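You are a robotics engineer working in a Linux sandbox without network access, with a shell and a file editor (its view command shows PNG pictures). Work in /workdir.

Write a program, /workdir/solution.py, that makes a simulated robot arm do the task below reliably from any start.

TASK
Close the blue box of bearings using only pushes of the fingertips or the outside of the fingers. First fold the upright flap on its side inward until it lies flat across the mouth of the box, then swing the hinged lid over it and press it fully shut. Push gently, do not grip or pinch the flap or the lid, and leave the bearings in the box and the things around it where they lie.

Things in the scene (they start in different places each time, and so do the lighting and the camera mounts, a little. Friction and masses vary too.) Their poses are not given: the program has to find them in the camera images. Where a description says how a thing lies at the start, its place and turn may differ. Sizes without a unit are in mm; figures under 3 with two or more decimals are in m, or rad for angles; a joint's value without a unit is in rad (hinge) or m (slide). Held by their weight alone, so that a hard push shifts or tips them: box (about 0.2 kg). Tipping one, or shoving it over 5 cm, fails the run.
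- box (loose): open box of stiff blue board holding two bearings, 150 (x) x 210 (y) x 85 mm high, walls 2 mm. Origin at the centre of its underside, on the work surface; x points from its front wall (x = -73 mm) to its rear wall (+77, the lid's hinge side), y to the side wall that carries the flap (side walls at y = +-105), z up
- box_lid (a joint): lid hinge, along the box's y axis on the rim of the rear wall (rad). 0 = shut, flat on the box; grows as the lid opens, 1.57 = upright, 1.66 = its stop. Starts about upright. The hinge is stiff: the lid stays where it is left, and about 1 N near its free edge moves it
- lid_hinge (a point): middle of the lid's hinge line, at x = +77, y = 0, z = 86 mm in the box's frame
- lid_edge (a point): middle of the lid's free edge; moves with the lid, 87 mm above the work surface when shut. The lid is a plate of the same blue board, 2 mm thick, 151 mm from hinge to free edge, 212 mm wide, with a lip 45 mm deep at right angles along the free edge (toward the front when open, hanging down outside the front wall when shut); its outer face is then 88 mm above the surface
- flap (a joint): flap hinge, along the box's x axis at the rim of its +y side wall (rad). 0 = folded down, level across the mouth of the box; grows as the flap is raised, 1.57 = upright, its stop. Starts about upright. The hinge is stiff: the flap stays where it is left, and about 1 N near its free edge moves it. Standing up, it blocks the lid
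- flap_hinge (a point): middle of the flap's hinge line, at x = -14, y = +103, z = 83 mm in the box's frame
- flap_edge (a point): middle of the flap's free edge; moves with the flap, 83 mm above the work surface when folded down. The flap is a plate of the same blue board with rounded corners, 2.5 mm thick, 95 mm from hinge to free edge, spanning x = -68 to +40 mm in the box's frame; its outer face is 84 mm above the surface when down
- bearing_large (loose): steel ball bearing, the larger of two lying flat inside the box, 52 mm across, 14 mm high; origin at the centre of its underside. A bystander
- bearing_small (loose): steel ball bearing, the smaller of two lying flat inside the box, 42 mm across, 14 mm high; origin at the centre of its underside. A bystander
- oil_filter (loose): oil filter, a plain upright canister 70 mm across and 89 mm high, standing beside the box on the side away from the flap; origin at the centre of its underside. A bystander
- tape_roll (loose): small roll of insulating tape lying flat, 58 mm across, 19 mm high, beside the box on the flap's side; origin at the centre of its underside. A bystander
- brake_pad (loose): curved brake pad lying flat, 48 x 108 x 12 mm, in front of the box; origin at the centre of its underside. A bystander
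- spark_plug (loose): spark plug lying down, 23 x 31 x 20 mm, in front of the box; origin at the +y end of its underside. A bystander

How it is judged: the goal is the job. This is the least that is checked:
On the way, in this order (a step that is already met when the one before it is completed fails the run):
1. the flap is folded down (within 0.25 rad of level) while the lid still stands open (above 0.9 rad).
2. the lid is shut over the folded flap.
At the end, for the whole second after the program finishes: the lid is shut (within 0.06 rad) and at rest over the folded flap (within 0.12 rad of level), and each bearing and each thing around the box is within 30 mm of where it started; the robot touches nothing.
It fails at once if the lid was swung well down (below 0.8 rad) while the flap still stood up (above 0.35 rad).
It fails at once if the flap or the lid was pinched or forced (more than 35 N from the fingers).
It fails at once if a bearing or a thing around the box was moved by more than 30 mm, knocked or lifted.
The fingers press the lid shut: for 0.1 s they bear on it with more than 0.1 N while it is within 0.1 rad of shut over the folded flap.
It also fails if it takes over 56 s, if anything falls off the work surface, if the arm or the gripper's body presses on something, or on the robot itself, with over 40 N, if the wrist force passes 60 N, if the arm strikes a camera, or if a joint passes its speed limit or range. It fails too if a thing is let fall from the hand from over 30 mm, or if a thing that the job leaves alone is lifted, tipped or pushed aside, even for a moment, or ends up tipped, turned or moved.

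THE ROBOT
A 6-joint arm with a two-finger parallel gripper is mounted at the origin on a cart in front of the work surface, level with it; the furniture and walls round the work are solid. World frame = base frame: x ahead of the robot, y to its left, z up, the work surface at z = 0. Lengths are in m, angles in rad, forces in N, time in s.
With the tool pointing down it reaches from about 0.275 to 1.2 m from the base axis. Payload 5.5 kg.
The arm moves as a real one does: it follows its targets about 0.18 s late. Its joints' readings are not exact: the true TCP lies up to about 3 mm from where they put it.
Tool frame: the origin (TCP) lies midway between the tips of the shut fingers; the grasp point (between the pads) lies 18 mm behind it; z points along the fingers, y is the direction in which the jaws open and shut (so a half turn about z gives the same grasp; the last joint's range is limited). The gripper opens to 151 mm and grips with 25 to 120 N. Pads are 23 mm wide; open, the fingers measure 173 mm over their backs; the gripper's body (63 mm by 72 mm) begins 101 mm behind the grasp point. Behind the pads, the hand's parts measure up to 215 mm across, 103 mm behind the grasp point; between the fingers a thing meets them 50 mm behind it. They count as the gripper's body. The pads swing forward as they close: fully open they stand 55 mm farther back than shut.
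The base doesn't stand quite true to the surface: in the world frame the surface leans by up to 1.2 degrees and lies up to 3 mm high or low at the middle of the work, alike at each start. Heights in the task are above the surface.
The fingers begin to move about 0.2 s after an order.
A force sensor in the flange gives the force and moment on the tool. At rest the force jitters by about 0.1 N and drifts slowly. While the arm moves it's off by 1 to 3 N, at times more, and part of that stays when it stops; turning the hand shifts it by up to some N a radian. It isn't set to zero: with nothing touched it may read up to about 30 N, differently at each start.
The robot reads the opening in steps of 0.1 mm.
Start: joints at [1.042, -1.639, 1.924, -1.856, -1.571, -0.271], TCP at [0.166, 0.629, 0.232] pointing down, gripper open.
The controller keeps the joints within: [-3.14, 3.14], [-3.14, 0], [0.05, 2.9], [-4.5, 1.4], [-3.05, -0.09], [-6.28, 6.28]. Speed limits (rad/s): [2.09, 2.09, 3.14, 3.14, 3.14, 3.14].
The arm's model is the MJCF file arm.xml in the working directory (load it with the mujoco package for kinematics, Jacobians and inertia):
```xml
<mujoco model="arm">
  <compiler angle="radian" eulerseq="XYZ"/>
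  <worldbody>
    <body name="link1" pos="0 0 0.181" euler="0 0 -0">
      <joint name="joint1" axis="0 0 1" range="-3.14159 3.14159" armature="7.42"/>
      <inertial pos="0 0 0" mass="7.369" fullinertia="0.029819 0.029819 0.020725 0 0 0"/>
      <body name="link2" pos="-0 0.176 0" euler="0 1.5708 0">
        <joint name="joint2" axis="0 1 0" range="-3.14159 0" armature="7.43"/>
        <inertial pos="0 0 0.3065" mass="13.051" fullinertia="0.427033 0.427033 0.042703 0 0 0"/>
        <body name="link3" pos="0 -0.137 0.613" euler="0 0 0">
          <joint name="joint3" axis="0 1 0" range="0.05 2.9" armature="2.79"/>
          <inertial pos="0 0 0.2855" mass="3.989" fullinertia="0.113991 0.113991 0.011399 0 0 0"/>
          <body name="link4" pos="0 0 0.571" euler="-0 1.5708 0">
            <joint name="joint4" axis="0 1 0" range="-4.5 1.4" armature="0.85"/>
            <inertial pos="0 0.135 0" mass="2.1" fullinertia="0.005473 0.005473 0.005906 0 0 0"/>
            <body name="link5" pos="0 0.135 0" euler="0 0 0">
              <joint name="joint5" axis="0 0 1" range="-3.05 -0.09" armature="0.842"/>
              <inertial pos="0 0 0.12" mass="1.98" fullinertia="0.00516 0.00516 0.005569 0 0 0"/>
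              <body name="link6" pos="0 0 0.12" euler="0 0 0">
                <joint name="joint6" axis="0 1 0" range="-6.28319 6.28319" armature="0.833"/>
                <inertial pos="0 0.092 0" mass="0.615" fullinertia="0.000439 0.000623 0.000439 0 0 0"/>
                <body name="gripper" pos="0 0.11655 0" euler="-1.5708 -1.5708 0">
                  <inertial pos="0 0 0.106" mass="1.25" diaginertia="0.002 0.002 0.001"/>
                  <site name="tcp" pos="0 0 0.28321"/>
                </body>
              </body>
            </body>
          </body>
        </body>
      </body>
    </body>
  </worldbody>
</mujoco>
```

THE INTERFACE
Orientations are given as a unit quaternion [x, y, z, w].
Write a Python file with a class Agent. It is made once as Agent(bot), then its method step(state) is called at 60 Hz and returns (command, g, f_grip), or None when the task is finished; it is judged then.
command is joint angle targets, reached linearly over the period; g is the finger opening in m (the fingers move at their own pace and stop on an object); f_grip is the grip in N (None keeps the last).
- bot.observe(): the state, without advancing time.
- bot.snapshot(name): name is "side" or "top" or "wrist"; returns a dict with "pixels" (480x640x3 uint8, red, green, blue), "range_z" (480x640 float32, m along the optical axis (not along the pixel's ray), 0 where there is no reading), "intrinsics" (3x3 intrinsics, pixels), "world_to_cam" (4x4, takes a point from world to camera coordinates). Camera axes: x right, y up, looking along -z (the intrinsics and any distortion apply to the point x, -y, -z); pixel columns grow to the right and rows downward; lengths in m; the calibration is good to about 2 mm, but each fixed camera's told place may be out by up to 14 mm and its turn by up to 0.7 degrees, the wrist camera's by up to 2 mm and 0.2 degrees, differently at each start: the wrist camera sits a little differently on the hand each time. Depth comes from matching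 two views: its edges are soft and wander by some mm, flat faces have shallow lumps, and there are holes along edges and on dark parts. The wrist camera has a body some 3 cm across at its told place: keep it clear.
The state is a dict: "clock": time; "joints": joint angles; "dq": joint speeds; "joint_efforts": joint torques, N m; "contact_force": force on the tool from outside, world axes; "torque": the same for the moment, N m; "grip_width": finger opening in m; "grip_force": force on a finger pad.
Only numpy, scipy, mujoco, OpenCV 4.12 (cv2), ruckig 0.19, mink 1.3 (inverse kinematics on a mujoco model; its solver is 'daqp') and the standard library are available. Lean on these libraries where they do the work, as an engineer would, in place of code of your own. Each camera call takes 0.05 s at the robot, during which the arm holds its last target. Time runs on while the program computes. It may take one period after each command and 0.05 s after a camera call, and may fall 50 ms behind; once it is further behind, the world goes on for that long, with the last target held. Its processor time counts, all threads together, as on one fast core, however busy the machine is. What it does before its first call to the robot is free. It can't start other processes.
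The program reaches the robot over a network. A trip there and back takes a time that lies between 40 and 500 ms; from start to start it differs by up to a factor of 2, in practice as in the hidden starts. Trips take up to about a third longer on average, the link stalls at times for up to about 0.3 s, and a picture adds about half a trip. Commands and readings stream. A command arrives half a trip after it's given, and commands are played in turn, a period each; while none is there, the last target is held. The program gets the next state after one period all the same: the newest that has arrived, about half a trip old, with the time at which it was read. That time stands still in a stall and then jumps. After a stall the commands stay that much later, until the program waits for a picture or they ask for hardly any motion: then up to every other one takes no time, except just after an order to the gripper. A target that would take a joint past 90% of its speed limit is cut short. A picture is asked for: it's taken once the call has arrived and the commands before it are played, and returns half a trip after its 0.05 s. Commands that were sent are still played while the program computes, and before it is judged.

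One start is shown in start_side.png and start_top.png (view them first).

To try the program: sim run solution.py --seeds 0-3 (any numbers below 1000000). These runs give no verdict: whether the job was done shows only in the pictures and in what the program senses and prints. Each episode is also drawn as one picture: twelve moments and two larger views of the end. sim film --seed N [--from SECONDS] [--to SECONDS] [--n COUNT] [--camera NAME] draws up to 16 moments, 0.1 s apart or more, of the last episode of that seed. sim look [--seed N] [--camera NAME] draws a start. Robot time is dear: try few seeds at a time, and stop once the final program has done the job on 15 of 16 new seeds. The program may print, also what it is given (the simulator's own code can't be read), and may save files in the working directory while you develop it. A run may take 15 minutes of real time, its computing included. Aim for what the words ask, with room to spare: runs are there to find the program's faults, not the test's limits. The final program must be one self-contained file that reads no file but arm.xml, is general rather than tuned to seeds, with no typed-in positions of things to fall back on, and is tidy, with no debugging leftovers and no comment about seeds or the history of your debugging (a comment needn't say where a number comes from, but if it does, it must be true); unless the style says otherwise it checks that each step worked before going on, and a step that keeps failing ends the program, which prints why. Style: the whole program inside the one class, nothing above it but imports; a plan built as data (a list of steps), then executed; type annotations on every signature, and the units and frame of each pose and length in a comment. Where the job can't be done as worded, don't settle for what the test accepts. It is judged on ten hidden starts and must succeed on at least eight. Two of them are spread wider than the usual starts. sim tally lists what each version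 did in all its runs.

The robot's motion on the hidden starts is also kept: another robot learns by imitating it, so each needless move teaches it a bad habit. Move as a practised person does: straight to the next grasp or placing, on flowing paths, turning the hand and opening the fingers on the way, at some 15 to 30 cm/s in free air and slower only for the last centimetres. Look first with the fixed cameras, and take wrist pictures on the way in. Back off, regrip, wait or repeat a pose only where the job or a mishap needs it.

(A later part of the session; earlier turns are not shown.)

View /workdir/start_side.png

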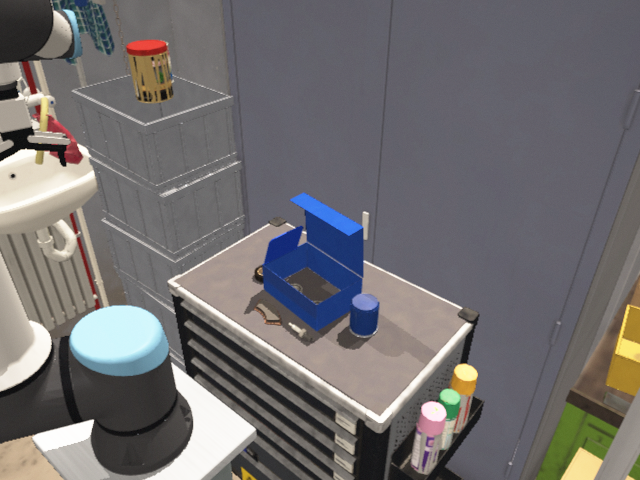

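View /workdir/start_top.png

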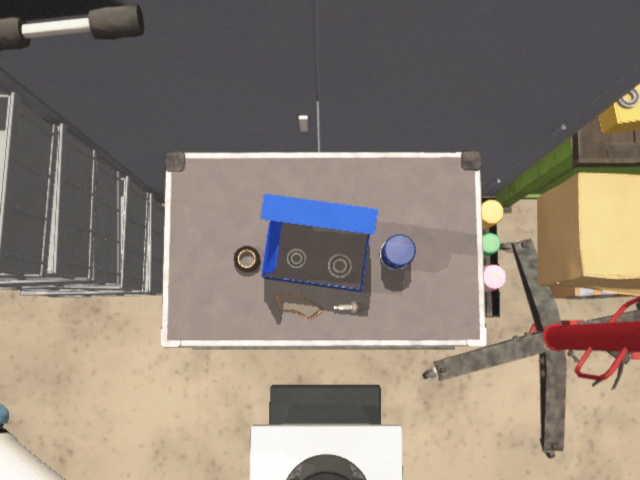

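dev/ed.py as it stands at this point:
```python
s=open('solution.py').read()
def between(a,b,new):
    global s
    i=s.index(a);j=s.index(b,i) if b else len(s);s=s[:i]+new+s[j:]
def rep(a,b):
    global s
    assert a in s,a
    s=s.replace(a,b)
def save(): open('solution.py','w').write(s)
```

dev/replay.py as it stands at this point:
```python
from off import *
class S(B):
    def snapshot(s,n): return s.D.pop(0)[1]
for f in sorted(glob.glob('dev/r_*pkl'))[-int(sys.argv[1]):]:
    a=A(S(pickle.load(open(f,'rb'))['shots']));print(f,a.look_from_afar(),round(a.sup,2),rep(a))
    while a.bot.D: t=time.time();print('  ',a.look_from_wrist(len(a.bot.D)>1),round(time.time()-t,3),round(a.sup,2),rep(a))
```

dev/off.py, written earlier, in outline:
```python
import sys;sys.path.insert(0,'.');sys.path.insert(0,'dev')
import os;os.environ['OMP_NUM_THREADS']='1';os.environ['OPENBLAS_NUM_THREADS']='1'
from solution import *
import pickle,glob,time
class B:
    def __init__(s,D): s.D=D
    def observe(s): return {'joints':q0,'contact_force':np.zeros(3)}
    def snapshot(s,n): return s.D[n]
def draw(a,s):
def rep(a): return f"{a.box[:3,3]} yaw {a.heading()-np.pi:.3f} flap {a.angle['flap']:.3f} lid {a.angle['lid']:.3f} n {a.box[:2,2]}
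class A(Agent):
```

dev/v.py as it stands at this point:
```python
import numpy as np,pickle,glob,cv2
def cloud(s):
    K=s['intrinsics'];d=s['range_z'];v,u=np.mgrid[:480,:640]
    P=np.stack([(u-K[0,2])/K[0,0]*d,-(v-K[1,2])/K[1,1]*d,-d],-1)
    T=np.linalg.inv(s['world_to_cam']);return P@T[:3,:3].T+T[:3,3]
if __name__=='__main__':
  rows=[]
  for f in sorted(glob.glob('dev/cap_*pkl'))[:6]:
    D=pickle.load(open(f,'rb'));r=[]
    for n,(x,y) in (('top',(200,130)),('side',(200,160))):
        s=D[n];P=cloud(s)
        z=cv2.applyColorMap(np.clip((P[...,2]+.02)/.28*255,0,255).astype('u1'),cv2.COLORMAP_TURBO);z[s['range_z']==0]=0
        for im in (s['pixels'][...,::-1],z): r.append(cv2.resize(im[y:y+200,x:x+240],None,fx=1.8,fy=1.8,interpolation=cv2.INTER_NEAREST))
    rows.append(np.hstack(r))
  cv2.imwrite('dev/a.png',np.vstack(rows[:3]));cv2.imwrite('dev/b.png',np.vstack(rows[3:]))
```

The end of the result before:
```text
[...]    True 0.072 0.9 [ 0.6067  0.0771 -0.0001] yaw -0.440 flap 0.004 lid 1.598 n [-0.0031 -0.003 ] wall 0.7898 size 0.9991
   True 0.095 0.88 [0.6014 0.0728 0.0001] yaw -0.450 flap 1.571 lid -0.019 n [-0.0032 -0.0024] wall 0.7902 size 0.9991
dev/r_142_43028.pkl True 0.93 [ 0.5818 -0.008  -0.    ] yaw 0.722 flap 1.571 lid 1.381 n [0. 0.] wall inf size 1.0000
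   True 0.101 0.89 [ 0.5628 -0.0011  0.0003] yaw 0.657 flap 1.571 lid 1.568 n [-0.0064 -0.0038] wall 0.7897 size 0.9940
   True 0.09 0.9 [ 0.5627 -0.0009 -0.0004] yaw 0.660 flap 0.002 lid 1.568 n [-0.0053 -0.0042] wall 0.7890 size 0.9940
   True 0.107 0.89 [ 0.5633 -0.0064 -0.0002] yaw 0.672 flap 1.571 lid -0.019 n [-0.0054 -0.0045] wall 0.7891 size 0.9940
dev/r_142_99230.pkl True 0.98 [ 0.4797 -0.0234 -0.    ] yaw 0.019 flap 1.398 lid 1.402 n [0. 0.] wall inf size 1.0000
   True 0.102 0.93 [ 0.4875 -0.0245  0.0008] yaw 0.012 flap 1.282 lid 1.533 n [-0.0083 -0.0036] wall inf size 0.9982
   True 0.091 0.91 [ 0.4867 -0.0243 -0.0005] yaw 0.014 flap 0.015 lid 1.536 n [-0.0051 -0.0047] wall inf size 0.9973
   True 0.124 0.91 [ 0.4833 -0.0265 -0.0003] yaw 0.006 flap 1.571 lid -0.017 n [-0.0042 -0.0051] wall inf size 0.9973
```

```bash
cd /workdir; sim film --seed 19 --from 3.6 --to 12.6 --n 16 --camera side; cat solution.py; awk 'length>120' solution.py
```

```text
picture: /workdir/pics/part_0_19.png
from collections import deque
from functools import partial
from typing import Any, Callable, Generator, Iterator, Optional

import cv2
import mink
import mujoco
import numpy as np
from scipy.interpolate import BSpline
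from scipy.optimize import least_squares
from scipy.spatial import cKDTree
from scipy.spatial.transform import Rotation


class Agent:
    """Folds the flap of the blue box and shuts its lid, pushing with the shut fingertips.

    Lengths are in m, angles in rad, forces in N and times in s. The frames are:
      world  the robot's base frame;
      box    origin under the box's centre, x toward the lid's hinge, y toward the flap, z up;
      plate  of the flap or the lid: 'along' from the hinge to the free edge, 'out' of the outer face.
    A waypoint is a row [x, y, z, lean_x, lean_y, heading, speed], all in the world frame: the TCP (m),
    the level part of the unit vector from the TCP to the wrist, the bearing of the tool's x axis (rad)
    and the greatest TCP speed (m/s).
    """

    PERIOD = 1 / 60  # s
    GRIP = 25.0  # N, holds the empty fingers shut
    ATTEMPTS = 3  # for each step of the plan

    # Hinged plates, m. Box frame: a point of the hinge line and the direction to the free edge when shut.
    # Plate frame: how far out the outer face lies, the length to the free edge, how far along it a push
    # begins and ends (sliding toward the hinge lets the fingers' friction hold the light box down) and
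    # how far short of level the push stops.
    PLATES = {
        "flap": {"hinge": (-0.014, 0.103, 0.083), "shut": (0, -1, 0),
                 "face": 0.001, "length": 0.095, "push": (0.080, 0.062), "short": 0.0},
        "lid": {"hinge": (0.077, 0.0, 0.086), "shut": (-1, 0, 0),
                "face": 0.002, "length": 0.151, "push": (0.135, 0.110), "short": 0.001},
    }
    BOARD = 0.002  # m, thickness
    LIP = 0.045  # m, depth of the lid's lip
    EDGE_CLEARANCE = 0.028  # m, plate frame: how far beyond a free edge the TCP passes it
    LOOK_HEIGHT = 0.262  # m, box frame: the TCP is just higher than the open lid

    TIP = np.array([0.0115, 0.011])  # m, tool frame: half size in x and y of the shut fingertips
    HAND_HALF = 0.032  # m, tool frame: half size in x of the gripper's body
    WRIST = 0.40  # m, tool frame: from the TCP back to the centre of the wrist
    # Spheres to keep clear of furniture, tool frame, m: distance behind the TCP, radius with margin.
    SPHERES = np.array([[0.15, 0.065], [0.28, 0.085], [WRIST, 0.135]])
    # m, world: a wrist nearer the base axis than this swings the elbow back into the furniture behind
    # the robot, which no fixed camera sees.
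    WRIST_RADIUS = 0.43

    FREE_SPEED = 0.28  # m/s
    PUSH_SPEED = 0.15  # m/s
    TOUCH_SPEED = 0.08  # m/s, on meeting a plate
    LANDING_SPEED = 0.03  # m/s, over the last centimetre of a push
    ACCELERATION = 0.6  # m/s^2
    TURN_RATE = 1.3  # rad/s, of the hand
    BUMP_FORCE = 12.0  # N, the change in force that breaks off a push

    # The shut lid is stiff and the arm answers late, so the press creeps and never leads the arm by much.
    PRESS_SPEED = 0.004  # m/s
    PRESS_LEAD = 0.0015  # m, from the measured TCP to its target
    PRESS_FORCE = 2.5  # N, the rise in force that shows the lid is on its stop
    PRESS_TIME = 2.5  # s, at most

    def __init__(self, bot: Any) -> None:
        self.bot = bot
        self.arm = mink.Configuration(mujoco.MjModel.from_xml_path("arm.xml"))
        self.tcp_task = mink.FrameTask("tcp", "site", position_cost=1.0, orientation_cost=0.5)
        self.sensed = mink.Configuration(self.arm.model)
        self.limits = [mink.ConfigurationLimit(self.arm.model)]
        self.state = bot.observe()
        self.arm.update(self.state["joints"])
        self.forces: deque = deque([self.state["contact_force"]], maxlen=12)  # N, world: latest readings

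        tcp = self.arm.get_transform_frame_to_world("tcp", "site").as_matrix()
        # The waypoint last commanded.
        self.here = np.r_[tcp[:3, 3], -tcp[:2, 2], np.arctan2(tcp[1, 0], tcp[0, 0]), self.FREE_SPEED]
        self.box: Optional[np.ndarray] = None  # 4x4, box frame to world, m
        self.angle = {"flap": np.pi / 2, "lid": np.pi / 2}  # rad, as last seen
        self.size = 1.0  # the box's apparent size over its true one, as last seen
        self.furniture: Optional[cKDTree] = None  # m, world: points that stand higher than the box
        self.wall = np.inf  # m, world x of the wall behind the work
        self.free_force = self.forces[0]  # N, world: the reading with nothing touched
        self.bumped = False  # whether the last push was broken off

        # A step makes its moves in turn and then looks. "needs" and "goal" give the ranges (rad) that the
        # hinges must be within before and after it.
        lid_open, lid_shut, flap_down = {"lid": (1.0, 1.8)}, {"lid": (-0.1, 0.03)}, {"flap": (-0.1, 0.09)}
        self.plan = [
            {"name": "find the box", "needs": {},
             "moves": [],
             "look": self.look_from_afar, "goal": {}},
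            {"name": "approach the flap", "needs": {},
             "moves": [partial(self.move, self.route_to_box)],
             "look": partial(self.look_from_wrist, fit_size=True), "goal": {}},
            {"name": "fold the flap", "needs": lid_open,
             "moves": [partial(self.push, self.route_fold_flap), partial(self.move, self.route_off_flap)],
             "look": partial(self.look_from_wrist, fit_size=True), "goal": flap_down},
            {"name": "shut the lid", "needs": {},
             "moves": [partial(self.push, self.route_shut_lid), self.press, partial(self.move, self.route_off_lid)],
             "look": partial(self.look_from_wrist, fit_size=False), "goal": lid_shut},
        ]
        self.commands = self.execute()

    def step(self, state: dict) -> Optional[tuple[np.ndarray, float, float]]:
        self.state = state
        self.forces.append(state["contact_force"])
        joints = next(self.commands, None)
        return None if joints is None else (joints, 0.0, self.GRIP)

    # ------------------------------------------------------------------ execution

    def execute(self) -> Iterator[np.ndarray]:
        """Runs the plan, yielding joint targets (rad), one for each period."""
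        for step in self.plan:
            fault = yield from self.attempt(step)
            if fault:
                print(f"Giving up, could not {step['name']}: {fault}.")
                return
        print("The box is shut.")

    def attempt(self, step: dict) -> Generator[np.ndarray, None, str]:
        """Tries a step until it works, yielding joint targets (rad). Returns what is wrong, if anything."""
        for _ in range(self.ATTEMPTS):
            if fault := self.unmet(step["needs"]):
                return fault
            for move in step["moves"]:
                yield from move()
            if not any(step["look"]() for _ in range(self.ATTEMPTS)):
                return "the box cannot be made out in the pictures"
            if not (fault := self.unmet(step["goal"])):
                break
            print(f"After trying to {step['name']}, {fault}.")
        return fault

    def unmet(self, ranges: dict[str, tuple[float, float]]) -> str:
        """Names the hinges that are outside their ranges (rad); empty if there are none."""
        return ", ".join(f"the {name} stands at {self.angle[name]:.2f} rad"
                         for name, (low, high) in ranges.items() if not low <= self.angle[name] <= high)

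    def move(self, route: Callable[[], list[np.ndarray]]) -> Iterator[np.ndarray]:
        """Follows a route's waypoints."""
        waypoints = route()
        for self.here in self.trajectory(np.array([np.r_[self.here[:6], waypoints[0][6]], *waypoints])):
            yield self.solve_joints(self.here)

    def push(self, route: Callable[[], list[np.ndarray]]) -> Iterator[np.ndarray]:
        """Follows a route and lets the arm arrive at its end, unless the hand bumps into something."""
        self.free_force, self.bumped = self.force(12), False
        for joints in self.move(route):
            yield joints
            if np.linalg.norm(self.force(3) - self.free_force) > self.BUMP_FORCE:
                print("The hand met more resistance than expected.")
                self.bumped = True
                return
        for _ in range(round(1.0 / self.PERIOD)):
            if self.lead() < self.PRESS_LEAD:
                return
            yield self.arm.q.copy()

    def press(self) -> Iterator[np.ndarray]:
        """Creeps down until the force rises."""
        resting = min(self.force(12)[2], self.free_force[2] + 3.0)  # N, world z: the hinge's drag at most
        for _ in range(round(self.PRESS_TIME / self.PERIOD)):
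            if self.bumped or self.force(2)[2] - resting > self.PRESS_FORCE:
                return
            if self.lead() < self.PRESS_LEAD:
                self.here[2] -= self.PRESS_SPEED * self.PERIOD
            yield self.solve_joints(self.here)

    def force(self, count: int) -> np.ndarray:
        """The mean of the latest `count` readings of the force on the tool (N, world)."""
        return np.mean(list(self.forces)[-count:], axis=0)

    def lead(self) -> float:
        """How far the TCP's target lies below the measured TCP (m, world z)."""
        self.sensed.update(self.state["joints"])
        return self.sensed.get_transform_frame_to_world("tcp", "site").translation()[2] - self.here[2]

    def trajectory(self, waypoints: np.ndarray) -> np.ndarray:
        """Rounds the waypoints into a smooth path from rest to rest, sampled once each period."""
        degree = min(3, len(waypoints) - 1)
        knots = np.r_[[0] * degree, np.linspace(0, 1, len(waypoints) - degree + 1), [1] * degree]
        path = BSpline(knots, waypoints, degree)(np.linspace(0, 1, 400))
        steps = np.diff(path, axis=0)
        length = np.maximum(np.linalg.norm(steps[:, :3], axis=1), 1e-7)  # m
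        turn = np.maximum(np.linalg.norm(steps[:, 3:6], axis=1), 1e-7)  # rad
        bend = np.linalg.norm(np.diff(steps[:, :3] / length[:, None], axis=0), axis=1) + 1e-7  # rad
        limit = np.minimum.reduce([path[1:-1, 6], self.TURN_RATE * (length / turn)[1:],
                                   np.sqrt(self.ACCELERATION * length[1:] / bend)])
        squared = np.r_[0, limit, 0] ** 2
        gain = 2 * self.ACCELERATION * np.r_[0, np.cumsum(length)]  # of squared speed, along the path
        squared = np.minimum(np.minimum.accumulate(squared - gain) + gain,
                             np.minimum.accumulate((squared + gain)[::-1])[::-1] - gain)
        speed = np.sqrt(np.maximum(squared, 0))
        times = np.r_[0, np.cumsum(2 * length / (speed[:-1] + speed[1:]))]
        ticks = np.arange(self.PERIOD, times[-1] + self.PERIOD, self.PERIOD)
        return np.column_stack([np.interp(ticks, times, column) for column in path.T])

    @staticmethod
    def tool_axes(lean: np.ndarray, heading: float) -> np.ndarray:
        """The tool's axes as columns in the world frame, for a waypoint's lean and heading (rad)."""
        z = -np.r_[lean, np.sqrt(1 - lean @ lean)]
        y = np.cross(z, [np.cos(heading), np.sin(heading), 0])
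        y /= np.linalg.norm(y)
        return np.column_stack([np.cross(y, z), y, z])

    def solve_joints(self, waypoint: np.ndarray) -> np.ndarray:
        """The joint angles (rad) that put the tool at the waypoint."""
        turn = mink.SO3.from_matrix(self.tool_axes(waypoint[3:5], waypoint[5]))
        self.tcp_task.set_target(mink.SE3.from_rotation_and_translation(turn, waypoint[:3]))
        for _ in range(2):
            change = mink.solve_ik(self.arm, [self.tcp_task], 1.0, "daqp", damping=1e-6, limits=self.limits)
            self.arm.integrate_inplace(change, 1.0)
        return self.arm.q.copy()

    # ------------------------------------------------------------------ routes

    def route_to_box(self) -> list[np.ndarray]:
        """To above the outside of the flap, bowed only as far as the furniture and the elbow require."""
        over_flap = np.array([self.flap_push_x(), 0.145, self.LOOK_HEIGHT])  # m, box frame
        goal = self.waypoint(over_flap, self.choose_lean(over_flap, True), self.FREE_SPEED)

        def via(bow: float) -> np.ndarray:
            """The halfway waypoint, `bow` times as far from the base axis as on the straight way."""
            middle = (self.here + goal) / 2
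            return np.r_[bow * middle[:2], goal[2], middle[3:]]

        def cost(bow: float) -> float:
            way = BSpline([0, 0, 0, 1, 1, 1], [self.here, via(bow), goal], 2)(np.linspace(0, 0.7, 15))
            hand_gap = self.furniture.query(way[:, :3] + [0, 0, 0.1])[0].min()  # m
            wrist_radius = np.linalg.norm(way[:, :2] + self.WRIST * way[:, 3:5], axis=1).min()  # m
            return abs(bow - 1) + 20 * (max(0.13 - hand_gap, 0) + max(self.WRIST_RADIUS + 0.03 - wrist_radius, 0))

        return [via(min(np.linspace(0.7, 1.5, 17), key=cost)), goal]

    def route_fold_flap(self) -> list[np.ndarray]:
        """Down the outside of the flap, then round its hinge until it lies flat."""
        return self.stroke("flap", np.array([self.flap_push_x(), *self.PLATES["flap"]["hinge"][1:]]), 0.012)

    def route_off_flap(self) -> list[np.ndarray]:
        """Up in front of the lid's lip, to where the wrist camera sees the whole box."""
        top = np.array([self.flap_push_x(), 0.015, self.LOOK_HEIGHT])  # m, box frame
        goal = self.waypoint(top, self.choose_lean(top, True), self.FREE_SPEED)
        return [np.r_[self.here[:2], self.here[2] + 0.07, self.here[3:6], self.FREE_SPEED], goal]

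    def route_shut_lid(self) -> list[np.ndarray]:
        """Over the lid's free edge, down behind it, then round its hinge until it is shut."""
        lid = self.PLATES["lid"]
        along, out = self.plate_axes("lid", self.angle["lid"])
        edge = lid["hinge"] + lid["length"] * along  # m, box frame
        room = self.wall - self.to_world(edge)[0] - 2 * self.TIP[0]  # m, beside the fingers at the wall
        stroke = self.stroke("lid", np.array(lid["hinge"]), float(np.clip(room / 2, 0.006, 0.014)))
        if (self.to_box(self.here[:3]) - edge) @ out > 0:
            return stroke
        over_lip = [edge + self.EDGE_CLEARANCE * along + offset * out for offset in (-self.LIP, 0.0)]  # m, box frame
        return [self.waypoint(point, (self.here[3:5] * (1 - share) + stroke[0][3:5] * share), self.FREE_SPEED)
                for point, share in zip(over_lip, (0.5, 0.9))] + stroke

    def route_off_lid(self) -> list[np.ndarray]:
        """Straight up, clear of the lid."""
        return [np.r_[self.here[:2], self.here[2] + 0.09, self.here[3:6], self.FREE_SPEED]]

    def stroke(self, name: str, hinge: np.ndarray, gap: float) -> list[np.ndarray]:
        """Waypoints that pass a plate's free edge `gap` (m) outside it and swing it down.

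        They lie in the plane through `hinge` (m, box frame) that is square to the hinge line.
        """
        plate, start = self.PLATES[name], max(self.angle[name], 0.2)
        first, last = plate["push"]
        entry = plate["length"] + self.EDGE_CLEARANCE  # m, plate frame
        ends = (np.array([entry, gap + self.TIP[0]]) @ self.plate_axes(name, start),
                last * self.plate_axes(name, 0.0)[0])  # m, box frame: from the hinge to the TCP
        leans = [self.choose_lean(hinge + end, name == "flap") for end in ends]

        def fingertip(angle: float, radius: float, clear: float, speed: float) -> np.ndarray:
            """With the plate at `angle`, the tips `radius` along it and `clear` off it (m, plate frame)."""
            along, out = self.plate_axes(name, angle)
            lean = leans[1] + (leans[0] - leans[1]) * angle / start
            tip_axes = self.tool_axes(lean, self.heading())[:, :2]
            corner = self.TIP @ np.abs(self.box[:3, :3] @ out @ tip_axes)
            return self.waypoint(hinge + radius * along + (plate["face"] + corner + clear) * out, lean, speed)

        route = [fingertip(start, entry, gap + 0.002, self.FREE_SPEED),
                 fingertip(start, plate["length"], gap + 0.002, self.PUSH_SPEED),
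                 fingertip(start, first, gap, self.TOUCH_SPEED),
                 fingertip(start, first, 0.0, self.TOUCH_SPEED)]
        for share in np.linspace(1, 0, 2 + int(start / 0.18))[1:-1]:
            route.append(fingertip(start * share, last + (first - last) * share, 0.0, self.PUSH_SPEED))
        return route + [fingertip(0.0, last, clear, self.LANDING_SPEED) for clear in (0.005, plate["short"])]

    def flap_push_x(self) -> float:
        """Where to push the flap (m, box x): near its middle, but well in front of the lid's lip."""
        return float(np.clip(self.lip_edge()[0] - 0.05, -0.048, -0.022))

    def choose_lean(self, tcp: np.ndarray, before_lip: bool) -> np.ndarray:
        """A lean (world) for the TCP at `tcp` (m, box frame) that keeps hand, wrist and elbow clear."""
        point, rearward, lip = self.to_world(tcp), self.box[:2, 0], self.lip_edge()

        def cost(lean: np.ndarray) -> np.ndarray:
            back = np.r_[lean, np.sqrt(1 - lean @ lean)]
            distance = self.furniture.query(point + self.SPHERES[:, :1] * back)[0]
            hand_x = tcp[0] + max(lip[2] - tcp[2], 0) * (lean @ rearward) + self.HAND_HALF  # m, box frame
            intrusion = np.r_[self.SPHERES[:, 1] - distance,
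                              self.WRIST_RADIUS - np.linalg.norm(point[:2] + self.WRIST * lean),
                              2 * before_lip * (hand_x + 0.01 - lip[0])]
            return np.r_[lean + 0.12 * rearward, 20 * np.maximum(intrusion, 0)]

        return least_squares(cost, -0.12 * rearward, bounds=(-0.42, 0.42), xtol=1e-2, max_nfev=12).x

    def waypoint(self, tcp: np.ndarray, lean: np.ndarray, speed: float) -> np.ndarray:
        """The waypoint for the TCP at `tcp` (m, box frame), with `lean` (world) and `speed` (m/s)."""
        return np.r_[self.to_world(tcp), lean, self.heading(), speed]

    def heading(self) -> float:
        """Bearing (rad, world) of the tool's x axis: the wrist camera stays on the box's front side."""
        return np.arctan2(self.box[1, 0], self.box[0, 0]) + np.pi

    # ------------------------------------------------------------------ the box's geometry

    def to_world(self, point: np.ndarray) -> np.ndarray:
        """From the box frame to the world, m."""
        return self.box[:3, :3] @ point + self.box[:3, 3]

    def to_box(self, point: np.ndarray) -> np.ndarray:
        """From the world to the box frame, m."""
        return (point - self.box[:3, 3]) @ self.box[:3, :3]

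    def plate_axes(self, name: str, angle: float) -> tuple[np.ndarray, np.ndarray]:
        """A plate's 'along' and 'out' directions in the box frame, with its hinge at `angle` (rad)."""
        shut, up = np.array(self.PLATES[name]["shut"]), np.array([0, 0, 1])
        return np.cos(angle) * shut + np.sin(angle) * up, np.cos(angle) * up - np.sin(angle) * shut

    def lip_edge(self) -> np.ndarray:
        """Middle of the free edge of the lid's lip (m, box frame)."""
        along, out = self.plate_axes("lid", self.angle["lid"])
        return self.PLATES["lid"]["hinge"] + self.PLATES["lid"]["length"] * along - self.LIP * out

    def boards(self, flap: float, lid: float) -> tuple[np.ndarray, np.ndarray, np.ndarray]:
        """The four walls, the flap, the lid and its lip as rectangles, for the hinges' angles (rad).

        Returns their centres, axes (rows, the normal last) and half sizes (m, box frame).
        """
        x, y, z = np.eye(3)
        flap_along, flap_out = self.plate_axes("flap", flap)
        lid_along, lid_out = self.plate_axes("lid", lid)
        flap_half, lid_half = self.PLATES["flap"]["length"] / 2, self.PLATES["lid"]["length"] / 2
        lid_middle = self.PLATES["lid"]["hinge"] + lid_half * lid_along + self.BOARD / 2 * lid_out
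        rows = [((-0.072, 0, 0.0425), (y, z, x), (0.105, 0.0425, 0)),
                ((0.076, 0, 0.0425), (y, z, x), (0.105, 0.0425, 0)),
                ((0.002, -0.104, 0.0425), (x, z, y), (0.075, 0.0425, 0)),
                ((0.002, 0.104, 0.0425), (x, z, y), (0.075, 0.0425, 0)),
                (self.PLATES["flap"]["hinge"] + flap_half * flap_along, (x, flap_along, flap_out),
                 (0.054, flap_half, 0)),
                (lid_middle, (y, lid_along, lid_out), (0.106, lid_half, 0)),
                (lid_middle + lid_half * lid_along - self.LIP / 2 * lid_out, (y, lid_out, lid_along),
                 (0.106, self.LIP / 2, 0))]
        centres, axes, halves = (np.array(column) for column in zip(*rows))
        return centres, axes, halves

    # ------------------------------------------------------------------ perception

    def scan(self, camera: str, stride: int) -> tuple[np.ndarray, np.ndarray, np.ndarray]:
        """Takes a picture and keeps every `stride`-th row and column.

        Returns their points (m, world), which of them are blue, and the camera's place (m, world).
        """
        shot = self.bot.snapshot(camera)
        depth, lens, pose = shot["range_z"], shot["intrinsics"], np.linalg.inv(shot["world_to_cam"])
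        blue = cv2.inRange(cv2.cvtColor(shot["pixels"], cv2.COLOR_RGB2HSV), (100, 75, 25), (125, 255, 255))
        kernel = np.ones((3, 3), np.uint8)
        smooth = cv2.morphologyEx(depth, cv2.MORPH_GRADIENT, kernel) < 0.03 * depth
        usable = smooth & (depth > 0.26)  # m: anything nearer is the hand
        rows, columns = (stride * index for index in np.nonzero(usable[::stride, ::stride]))
        rays = np.column_stack([(columns - lens[0, 2]) / lens[0, 0], (lens[1, 2] - rows) / lens[1, 1],
                                -np.ones(len(rows))])
        points = (rays * depth[rows, columns, None]) @ pose[:3, :3].T + pose[:3, 3]
        return points, cv2.erode(blue, kernel)[rows, columns] > 0, pose[:3, 3]

    def look_from_afar(self) -> bool:
        """Finds the box and the furniture with the fixed cameras; says whether the box was seen."""
        ahead = self.here[0] + 0.18  # m, world x: the parked arm lies behind this
        scans = [self.scan(camera, 2) for camera in ("top", "side")]
        top = scans[0][0]
        self.furniture = cKDTree(top[(top[:, 0] > ahead) & (top[:, 2] > 0.27)][::4])
        views = [(points[blue & (points[:, 0] > ahead) & (points[:, 2] > 0.02) & (points[:, 2] < 0.28)], eye)
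                 for points, blue, eye in scans]

        # From above, the lip of the open lid is a high blue strip; the box lies to one side of it.
        lip = views[0][0][views[0][0][:, 2] > 0.2, :2]  # m, world
        if len(lip) > 0:
            lip = lip[np.linalg.norm(lip - np.median(lip, axis=0), axis=1) < 0.15]
        if len(lip) < 40:
            return False
        middle = lip.mean(axis=0)
        across = np.linalg.eigh(np.cov(lip.T))[1][:, 0]
        views = [(points[np.linalg.norm(points[:, :2] - middle, axis=1) < 0.2], eye) for points, eye in views]
        fits = []
        for rearward in (across, -across):
            yaw = np.arctan2(rearward[1], rearward[0])
            guess = np.r_[middle - 0.05 * rearward, yaw, np.pi / 2, np.pi / 2, 1.0]
            fits.append(self.fit_box(views, np.zeros(3), guess, [0.02, 0.012], 200, fit_size=False))
        return self.accept(*max(fits, key=lambda fit: fit[2]), least=0.55)

    def look_from_wrist(self, fit_size: bool) -> bool:
        """Measures the box, its hinges and the wall from close by; says whether the box was seen.

        Only depth is used, since glare can wash the colour out of the lid. With `fit_size` the box also
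        serves to gauge the depths; it shows enough of itself for that only while it is open.
        """
        points, _, eye = self.scan("wrist", 3)
        local = self.to_box(points)
        table = points[(np.abs(local[:, 2]) < 0.02) & (np.linalg.norm(local, axis=1) < 0.25)]
        near = np.all(np.abs(local[:, :2]) < [0.14, 0.16], axis=1)  # m, box frame
        wall = points[~near & (local[:, 2] > 0.12) & (points[:, 0] > self.box[0, 3]), 0]  # m, world x
        if len(wall) > 300:
            self.wall = float(np.median(wall))
        boards = points[near & (local[:, 2] > 0.025) & (local[:, 2] < 0.26) & (points[:, 0] < self.wall - 0.02)]
        if len(table) < 100 or len(boards) < 300:
            return False
        terms, inliers = np.c_[table[:, :2], np.ones(len(table))], np.ones(len(table), bool)
        for tolerance in (0.008, 0.004, 0.002, 0.002):  # m
            surface = np.linalg.lstsq(terms[inliers], table[inliers, 2], rcond=None)[0]
            inliers = np.abs(terms @ surface - table[:, 2]) < tolerance
        guess = np.r_[self.box[:2, 3], self.heading() - np.pi, self.angle["flap"], self.angle["lid"], self.size]
        fit = self.fit_box([(boards, eye)], surface, guess, [0.012, 0.005, 0.002], 600, fit_size)
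        return self.accept(*fit, least=0.65)

    def accept(self, box: np.ndarray, values: np.ndarray, support: float, least: float) -> bool:
        """Keeps a fit (see fit_box) if the share of points that support it is at least `least`."""
        if support < least:
            return False
        self.box, self.angle, self.size = box, {"flap": values[3], "lid": values[4]}, values[5]
        return True

    def fit_box(self, views: list[tuple[np.ndarray, np.ndarray]], surface: np.ndarray, guess: np.ndarray,
                scales: list[float], count: int, fit_size: bool) -> tuple[np.ndarray, np.ndarray, float]:
        """Fits the boards to about `count` points of each view, at each scale of error (m) in turn.

        A view is its points and its camera's place (m, world). `surface` is the work surface
        z = a x + b y + c (m, world). `guess` is [x, y (m, world), yaw, flap, lid (rad), size], where size
        is the box's apparent size over its true one, and so the scale of the first camera's depths.
        Returns the box's pose (4x4, box to world) with that scale taken out, the fitted values and the
        share of the points that lie on the boards.
        """
        tilt = Rotation.from_rotvec([surface[1], -surface[0], 0]).as_matrix()
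        clouds = [(points[::max(1, len(points) // count)], eye) for points, eye in views]

        def pose(values: np.ndarray) -> np.ndarray:
            cos, sin = np.cos(values[2]), np.sin(values[2])
            box = np.eye(4)
            box[:3, :3] = tilt @ [[cos, -sin, 0], [sin, cos, 0], [0, 0, 1]]
            box[:3, 3] = [values[0], values[1], surface @ [values[0], values[1], 1]]
            return box

        def distances(values: np.ndarray) -> np.ndarray:
            """From each board (rows), on the face turned toward the camera, to each point (columns), m."""
            box, (centres, axes, halves) = pose(values), self.boards(*values[3:5])
            centres, halves = values[5] * centres, values[5] * halves
            centres, axes = centres @ box[:3, :3].T + box[:3, 3], axes @ box[:3, :3].T
            result = []
            for cloud, eye in clouds:
                facing = np.sign(np.sum((eye - centres) * axes[:, 2], axis=1, keepdims=True))
                faces = centres + self.BOARD / 2 * facing * axes[:, 2]
                local = axes @ cloud.T - axes @ faces[:, :, None]
                result.append(np.linalg.norm(np.maximum(np.abs(local) - halves[:, :, None], 0), axis=1))
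            return np.hstack(result)

        def residuals(values: np.ndarray) -> np.ndarray:
            """The distances, and a weak pull toward the guess for whatever the pictures leave open."""
            return np.r_[distances(values).min(axis=0), (values - guess) * [0.1, 0.1, 0.002, 0.002, 0.002, 0.1]]

        values, trials = guess.copy(), np.linspace(0, 1.6, 17)  # rad
        slack = 0.025 if fit_size else 1e-5
        bounds = ([-np.inf] * 3 + [-0.06, -0.06, guess[5] - slack], [np.inf] * 3 + [1.62, 1.7, guess[5] + slack])
        for scale in scales:
            # Both hinges are searched together, or a shut lid could pass for a folded flap.
            swept = np.minimum([distances(np.r_[values[:3], angle, angle, values[5]]) for angle in trials], 2 * scale)
            with_flap, lid = swept[:, :5].min(axis=1), swept[:, 5:].min(axis=1)
            costs = np.minimum(with_flap[:, None], lid[None]).sum(axis=2)
            values[3:5] = trials[list(np.unravel_index(costs.argmin(), costs.shape))]
            # The box is also slid along its y axis, or the oil filter could pass for a side wall.
            sideways = np.array([-np.sin(values[2]), np.cos(values[2]), 0, 0, 0, 0])
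            values = min((values + shift * scale * sideways for shift in sorted(range(-9, 10), key=abs)),
                         key=lambda trial: np.minimum(distances(trial).min(axis=0), 2 * scale).sum())
            values = least_squares(residuals, values, bounds=bounds, loss="cauchy", f_scale=scale,
                                   x_scale=[1, 1, 10, 10, 10, 5], ftol=1e-3, max_nfev=12).x

        on_board = distances(values) < 2 * scales[-1]
        if np.mean(on_board[4] & (on_board.sum(axis=0) == 1)) < 0.02:
            values[3] = np.pi / 2  # a flap that is edge-on or hidden counts as upright
        box, eye = pose(values), clouds[0][1]
        box[:3, 3] = eye + (box[:3, 3] - eye) / values[5]
        return box, values, float(on_board.any(axis=0).mean())
```

View /workdir/pics/part_0_19.png

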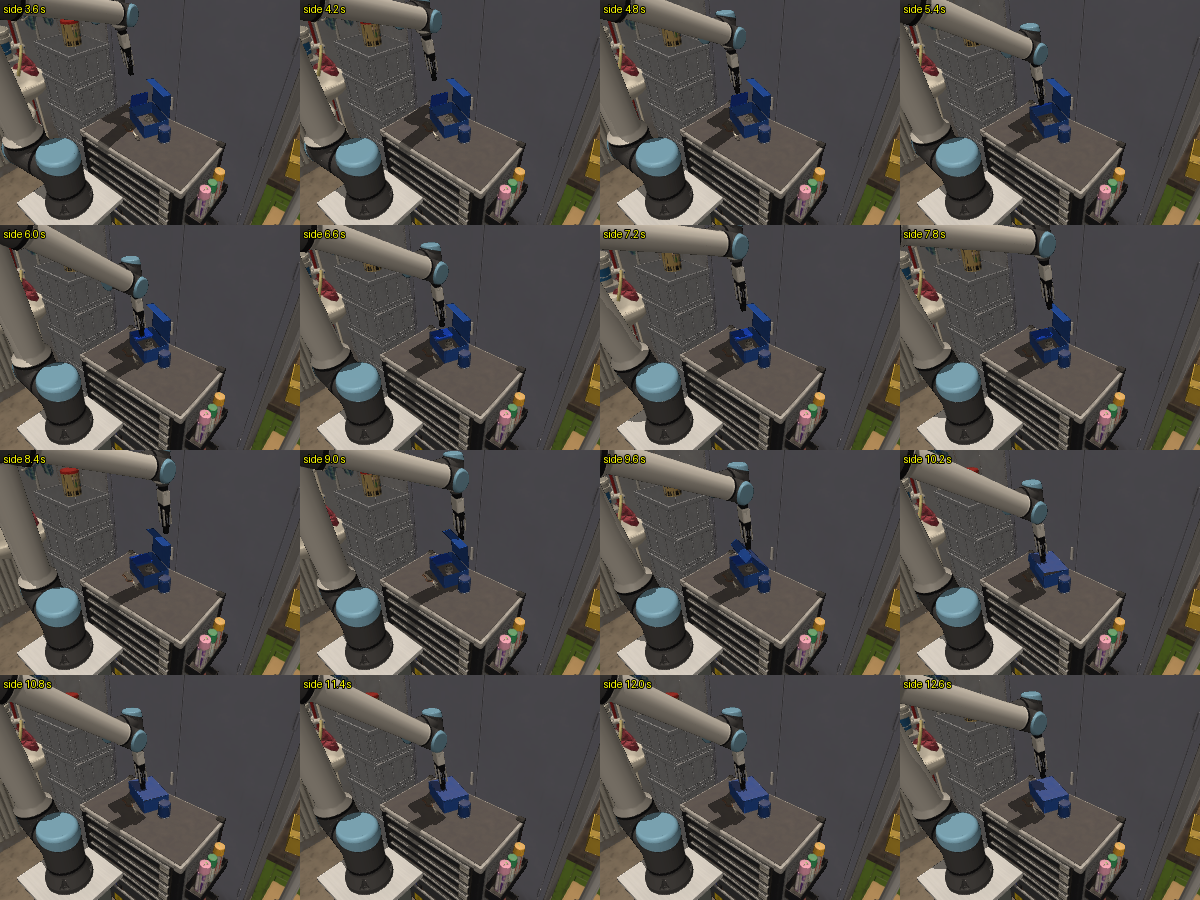

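```bash
cd /workdir; cat > dev/p6.py <<'E'
from ed import *
rep('''        wall = points[~near & (local[:, 2] > 0.12) & (points[:, 0] > self.box[0, 3]), 0]  # m, world x
''','''        behind = (points[:, 0] > self.box[0, 3] + 0.08) & (np.abs(points[:, 1] - self.box[1, 3]) < 0.25)  # m, world
        wall = points[behind & ~near & (local[:, 2] > 0.12), 0]  # m, world x
''')
rep('''            with_flap, lid = swept[:, :5].min(axis=1), swept[:, 5:].min(axis=1)
            costs = np.minimum(with_flap[:, None], lid[None]).sum(axis=2)''','''            walls_and_flap, lid_and_lip = swept[:, :5].min(axis=1), swept[:, 5:].min(axis=1)
            costs = np.minimum(walls_and_flap[:, None], lid_and_lip[None]).sum(axis=2)''')
rep('''        if np.mean(on_board[4] & (on_board.sum(axis=0) == 1)) < 0.02:''','''        on_flap_only = on_board[4] & (on_board.sum(axis=0) == 1)
        if on_flap_only.mean() < 0.02:''')
rep("        def pose(values: np.ndarray) -> np.ndarray:\n","        def pose(values: np.ndarray) -> np.ndarray:\n            \"\"\"The box standing on the surface (4x4, box to world, m).\"\"\"\n")
save()
E
python dev/p6.py; awk 'length>120' solution.py; python dev/replay.py 10 | cut -c1-140 | grep -o 'wall.*' | cut -c1-12| tr '\n' ' '
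cat > dev/sh.py <<'E'
from off import *
from v import cloud
for f in sorted(glob.glob('dev/r_14*pkl')):
    D=pickle.load(open(f,'rb'));b=D['fits'][2][0];print(f,end=' ')
    for n,s in D['shots'][2:]:
        L=(cloud(s)-b[:3,3])@b[:3,:3];ok=(s['range_z']>0)&(abs(L[...,1])<.08)&(abs(L[...,0]+.073)<.015)
        print('front wall low/high',[round(1000*np.median(L[ok&(L[...,2]>lo)&(L[...,2]<hi)][:,0]),1) for lo,hi in((.015,.03),(.055,.07))],end=' ')
    print()
E
echo; python dev/sh.py | sed 's/np.float64//g'
```

```text
wall inf siz wall 0.7917  wall 0.7918  wall 0.7918  wall inf siz wall 0.7919  wall 0.7910  wall 0.7910  wall 0.7909  wall 0.7909  wall 0.7909  wall inf siz wall 0.7874  wall 0.7864  wall 0.7865  wall inf siz wall inf siz wall inf siz wall inf siz wall inf siz wall 0.7840  wall 0.7839  wall 0.7835  wall 0.7839  wall inf siz wall 0.7884  wall 0.7877  wall 0.7876  wall inf siz wall 0.7876  wall 0.7870  wall 0.7870  wall inf siz wall 0.7894  wall 0.7899  wall 0.7902  wall inf siz wall 0.7897  wall 0.7890  wall 0.7891  wall inf siz wall inf siz wall inf siz wall inf siz 
dev/r_142_15563.pkl front wall low/high [(-73.3), (-73.7)] front wall low/high [(-73.1), (-73.2)] front wall low/high [(-75.0), (-77.6)] 
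dev/r_142_34483.pkl front wall low/high [(-73.3), (-73.4)] front wall low/high [(-73.5), (-73.2)] front wall low/high [(-74.4), (-77.1)] 
dev/r_142_43028.pkl front wall low/high [(-74.3), (-74.3)] front wall low/high [(-73.5), (-73.8)] front wall low/high [(-74.6), (-77.7)] 
dev/r_142_99230.pkl front wall low/high [(-72.7), (-72.7)] front wall low/high [(-73.5), (-73.5)] front wall low/high [(-75.7), (-77.8)]
```

```bash
cd /workdir; sim run solution.py --seeds 100-107
```

```text
seed 100: ran (13.96 s, 0.08 s of it while the program computed)
  peaks (forces smoothed over 0.04 s; joint_speed as a share of its limit): {'wrist_N': 8.19, 'joint_speed': 0.32}
  printed:
    The box is shut.
seed 101: ran (13.93 s, 0.1 s of it while the program computed)
  peaks (forces smoothed over 0.04 s; joint_speed as a share of its limit): {'wrist_N': 7.95, 'joint_speed': 0.42}
  printed:
    The box is shut.
seed 102: ran (13.95 s, 0.11 s of it while the program computed)
  peaks (forces smoothed over 0.04 s; joint_speed as a share of its limit): {'wrist_N': 9.34, 'joint_speed': 0.3}
  printed:
    The box is shut.
seed 103: ran (13.73 s, 0.11 s of it while the program computed)
  peaks (forces smoothed over 0.04 s; joint_speed as a share of its limit): {'wrist_N': 8.62, 'joint_speed': 0.51}
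  printed:
    The box is shut.
seed 104: ran (12.97 s, 0.07 s of it while the program computed)
  peaks (forces smoothed over 0.04 s; joint_speed as a share of its limit): {'wrist_N': 7.45, 'joint_speed': 0.4}
  printed:
    The box is shut.
seed 105: ran (12.74 s)
  peaks (forces smoothed over 0.04 s; joint_speed as a share of its limit): {'wrist_N': 7.21, 'joint_speed': 0.52}
  printed:
    The box is shut.
seed 106: ran (13.42 s)
  peaks (forces smoothed over 0.04 s; joint_speed as a share of its limit): {'wrist_N': 7.66, 'joint_speed': 0.57}
  printed:
    The box is shut.
seed 107: ran (13.37 s, 0.34 s of it while the program computed)
  peaks (forces smoothed over 0.04 s; joint_speed as a share of its limit): {'wrist_N': 8.19, 'joint_speed': 0.51}
  printed:
    The box is shut.
seed 100 drawn, picture: /workdir/pics/film_30_100.png
seed 101 drawn, picture: /workdir/pics/film_30_101.png
seed 102 drawn, picture: /workdir/pics/film_30_102.png
seed 103 drawn, picture: /workdir/pics/film_30_103.png
seed 104 drawn, picture: /workdir/pics/film_30_104.png
seed 105 drawn, picture: /workdir/pics/film_30_105.png
seed 106 drawn, picture: /workdir/pics/film_30_106.png
seed 107 drawn, picture: /workdir/pics/film_30_107.png
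8 run
```

```bash
cd /workdir; sim run solution.py --seeds 108-115 | grep -v drawn; python - <<'E'
import cv2,glob,numpy as np
t=[]
for s in range(100,116):
    im=cv2.imread(glob.glob(f'pics/film_*_{s}.png')[-1])
    st=cv2.imread(__import__('subprocess').run(f'sim look --seed {s} --camera top',shell=True,capture_output=True,text=True).stdout.split()[-1])
    end=cv2.resize(im[675:,600:],(640,480));w=cv2.resize(im[675:,:600],(333,250))
    x=np.hstack([st[110:360,150:500],end[110:360,150:500],w]);cv2.putText(x,str(s),(5,20),0,.7,(0,255,255),2);t.append(x)
cv2.imwrite('dev/a.png',np.vstack([np.hstack(t[i:i+2]) for i in range(0,16,2)]))
E
sim tally
```

View /workdir/dev/a.png

```text
seed 108: ran (13.32 s)
  peaks (forces smoothed over 0.04 s; joint_speed as a share of its limit): {'wrist_N': 8.4, 'joint_speed': 0.42}
  printed:
    The box is shut.
seed 109: ran (13.42 s)
  peaks (forces smoothed over 0.04 s; joint_speed as a share of its limit): {'wrist_N': 7.34, 'joint_speed': 0.4}
  printed:
    The box is shut.
seed 110: ran (13.68 s)
  peaks (forces smoothed over 0.04 s; joint_speed as a share of its limit): {'wrist_N': 9.17, 'joint_speed': 0.53}
  printed:
    The box is shut.
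seed 111: ran (13.84 s)
  peaks (forces smoothed over 0.04 s; joint_speed as a share of its limit): {'wrist_N': 8.88, 'joint_speed': 0.45}
  printed:
    The box is shut.
seed 112: ran (13.36 s)
  peaks (forces smoothed over 0.04 s; joint_speed as a share of its limit): {'wrist_N': 7.32, 'joint_speed': 0.36}
  printed:
    The box is shut.
seed 113: ran (13.31 s)
  peaks (forces smoothed over 0.04 s; joint_speed as a share of its limit): {'wrist_N': 7.38, 'joint_speed': 0.49}
  printed:
    The box is shut.
seed 114: ran (12.89 s, 0.05 s of it while the program computed)
  peaks (forces smoothed over 0.04 s; joint_speed as a share of its limit): {'wrist_N': 7.85, 'joint_speed': 0.51}
  printed:
    The box is shut.
seed 115: ran (12.84 s, 0.14 s of it while the program computed)
  peaks (forces smoothed over 0.04 s; joint_speed as a share of its limit): {'wrist_N': 7.5, 'joint_speed': 0.42}
  printed:
    The box is shut.
8 run
version 1, dev/cap.py: 6 runs, on seeds 0-5; peak wrist force 0 N, highest fall 0 mm, largest shift of a thing to be left alone 0 mm
version 2, dev/cap2.py: 2 runs, on seeds 1-2; peak wrist force 2 N, highest fall 0 mm, largest shift of a thing to be left alone 0 mm
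version 3, dev/cap3.py: 1 runs, on seeds 3; peak wrist force 1 N, highest fall 0 mm, largest shift of a thing to be left alone 0 mm
version 4, dev/dbg.py: 2 runs, on seeds 1-2; peak wrist force 33 N, highest fall 0 mm, largest shift of a thing to be left alone 3 mm
version 5, dev/dbg.py: 4 runs, on seeds 10,24,26,33; peak wrist force 61 N, highest fall 0 mm, largest shift of a thing to be left alone 8 mm
version 6, dev/dbg.py: 3 runs, on seeds 13,24,26; peak wrist force 12 N, highest fall 0 mm, largest shift of a thing to be left alone 1 mm
version 7, dev/dbg.py: 4 runs, on seeds 5,17,19,26; peak wrist force 8 N, highest fall 0 mm, largest shift of a thing to be left alone 0 mm
version 8, solution.py as it stands: 16 runs, on seeds 100-115; peak wrist force 9 N, highest fall 0 mm, largest shift of a thing to be left alone 1 mm
```

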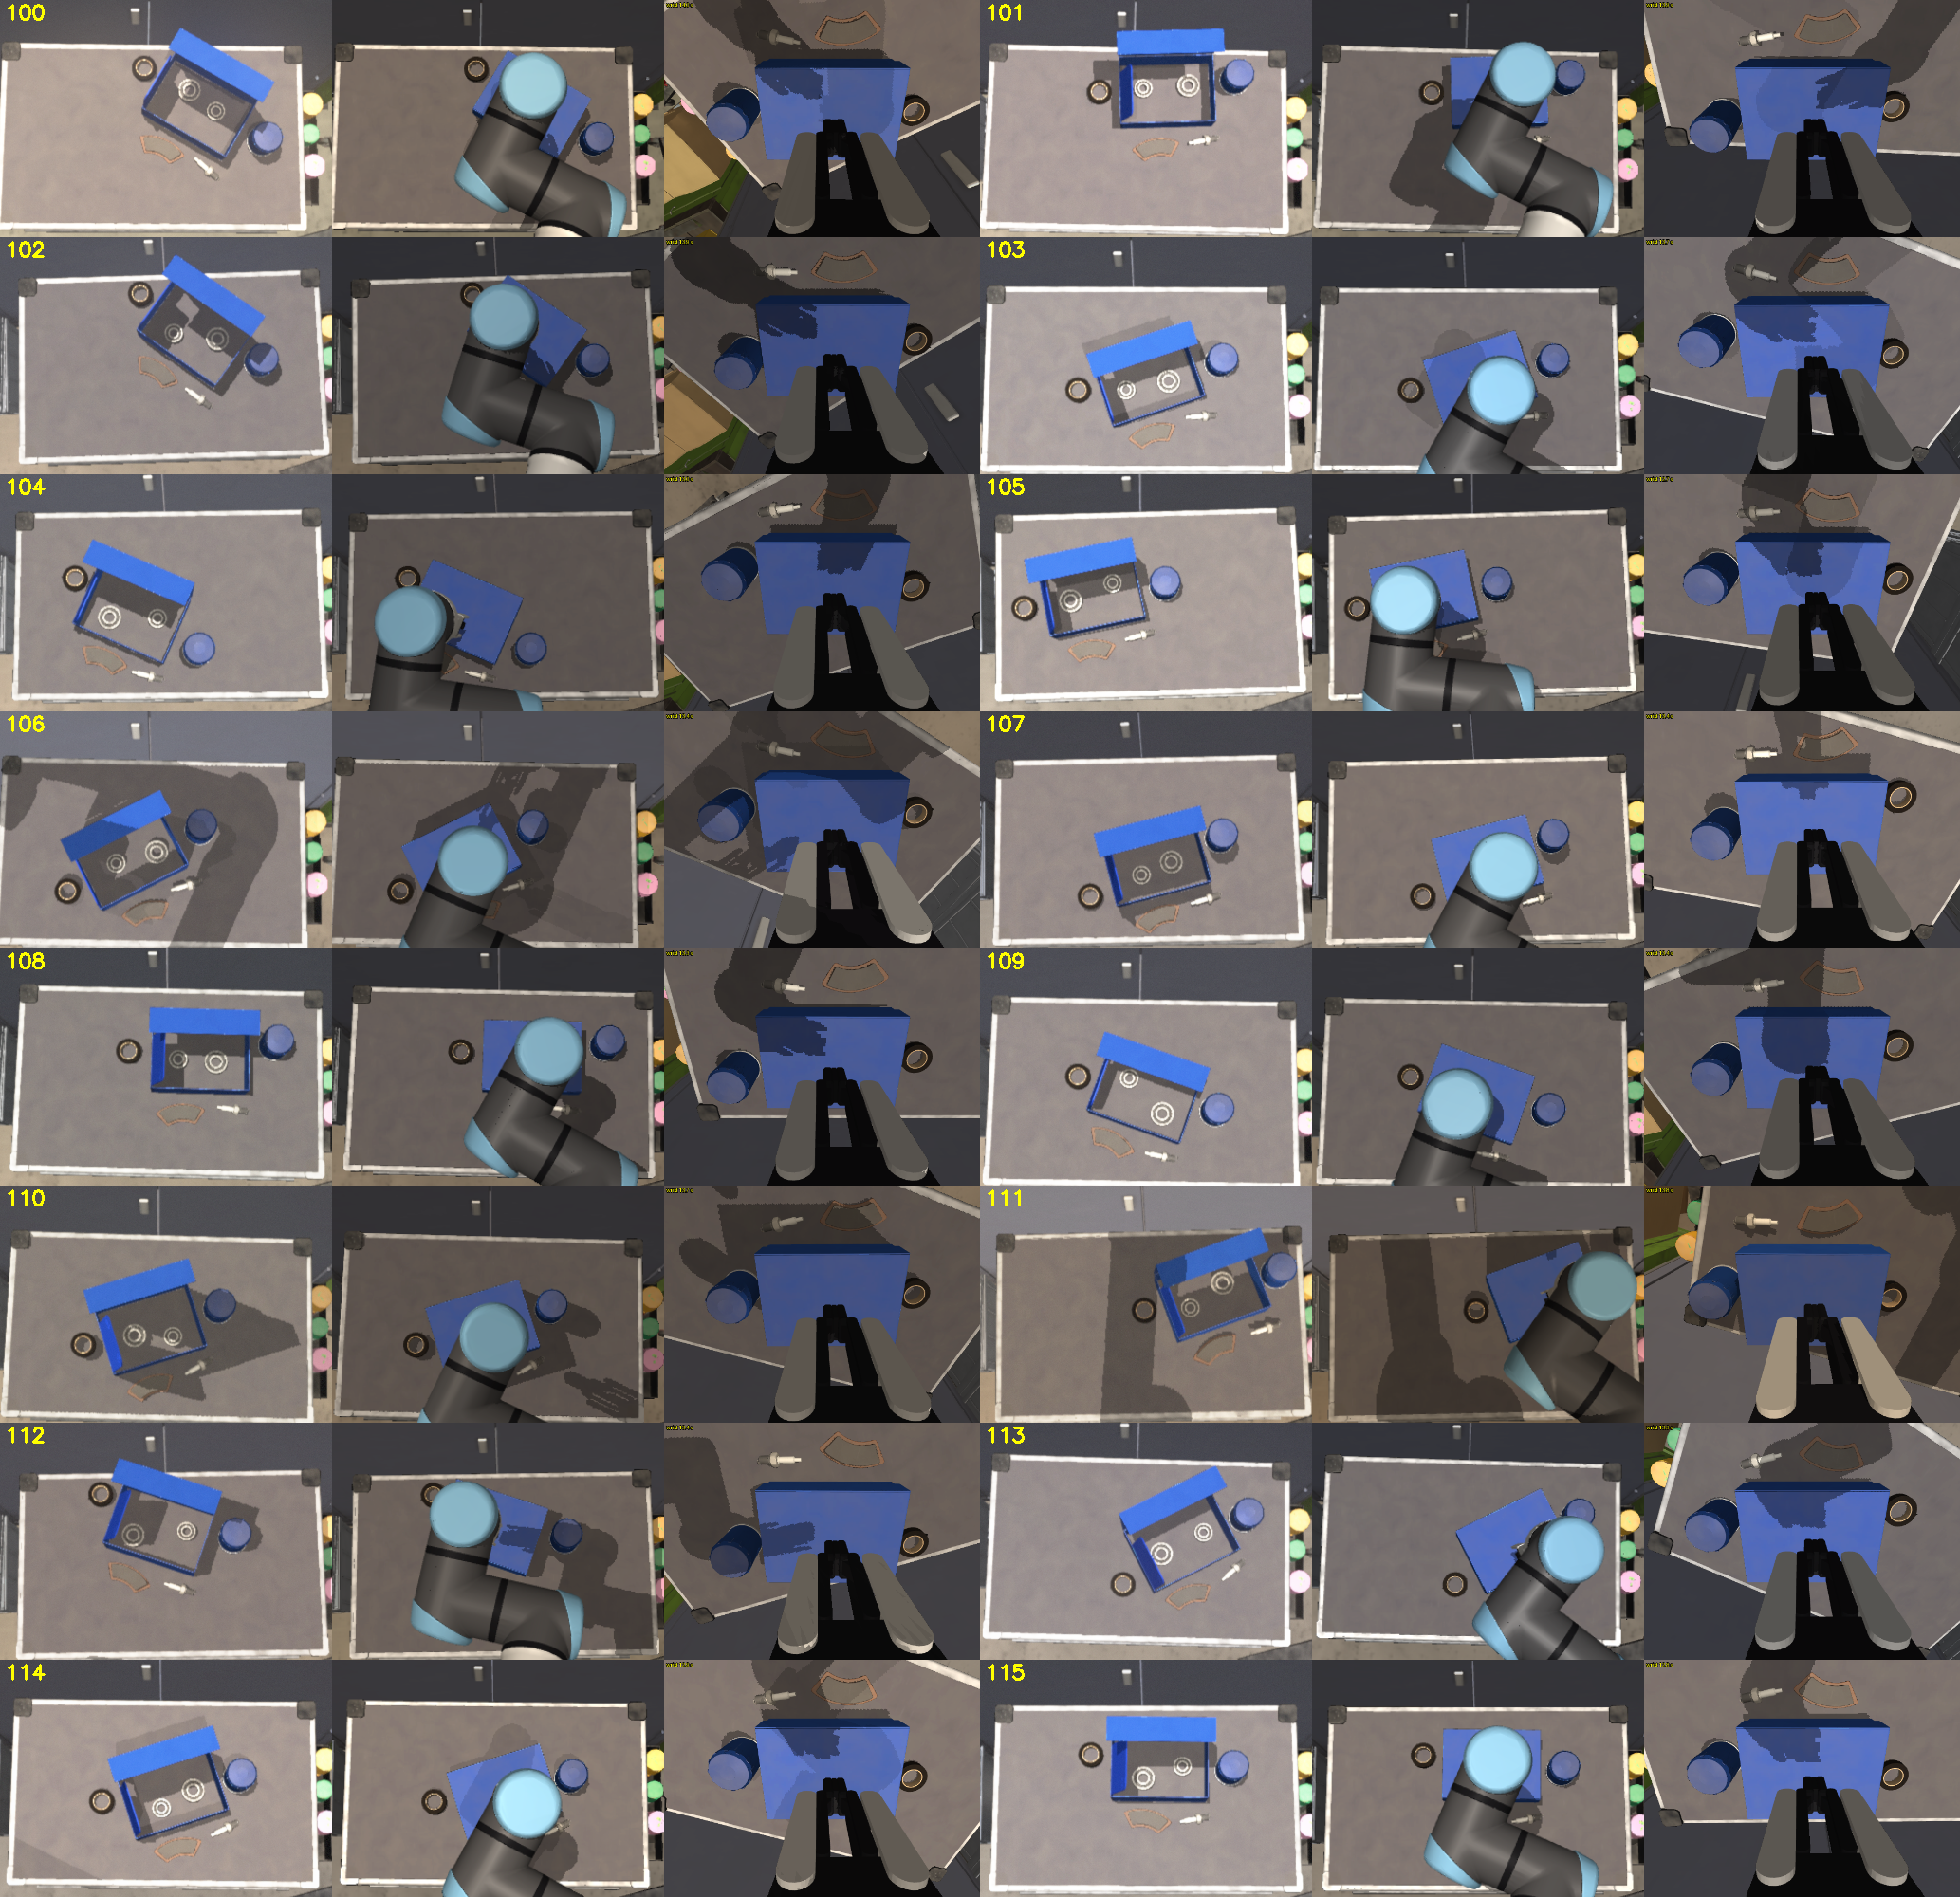

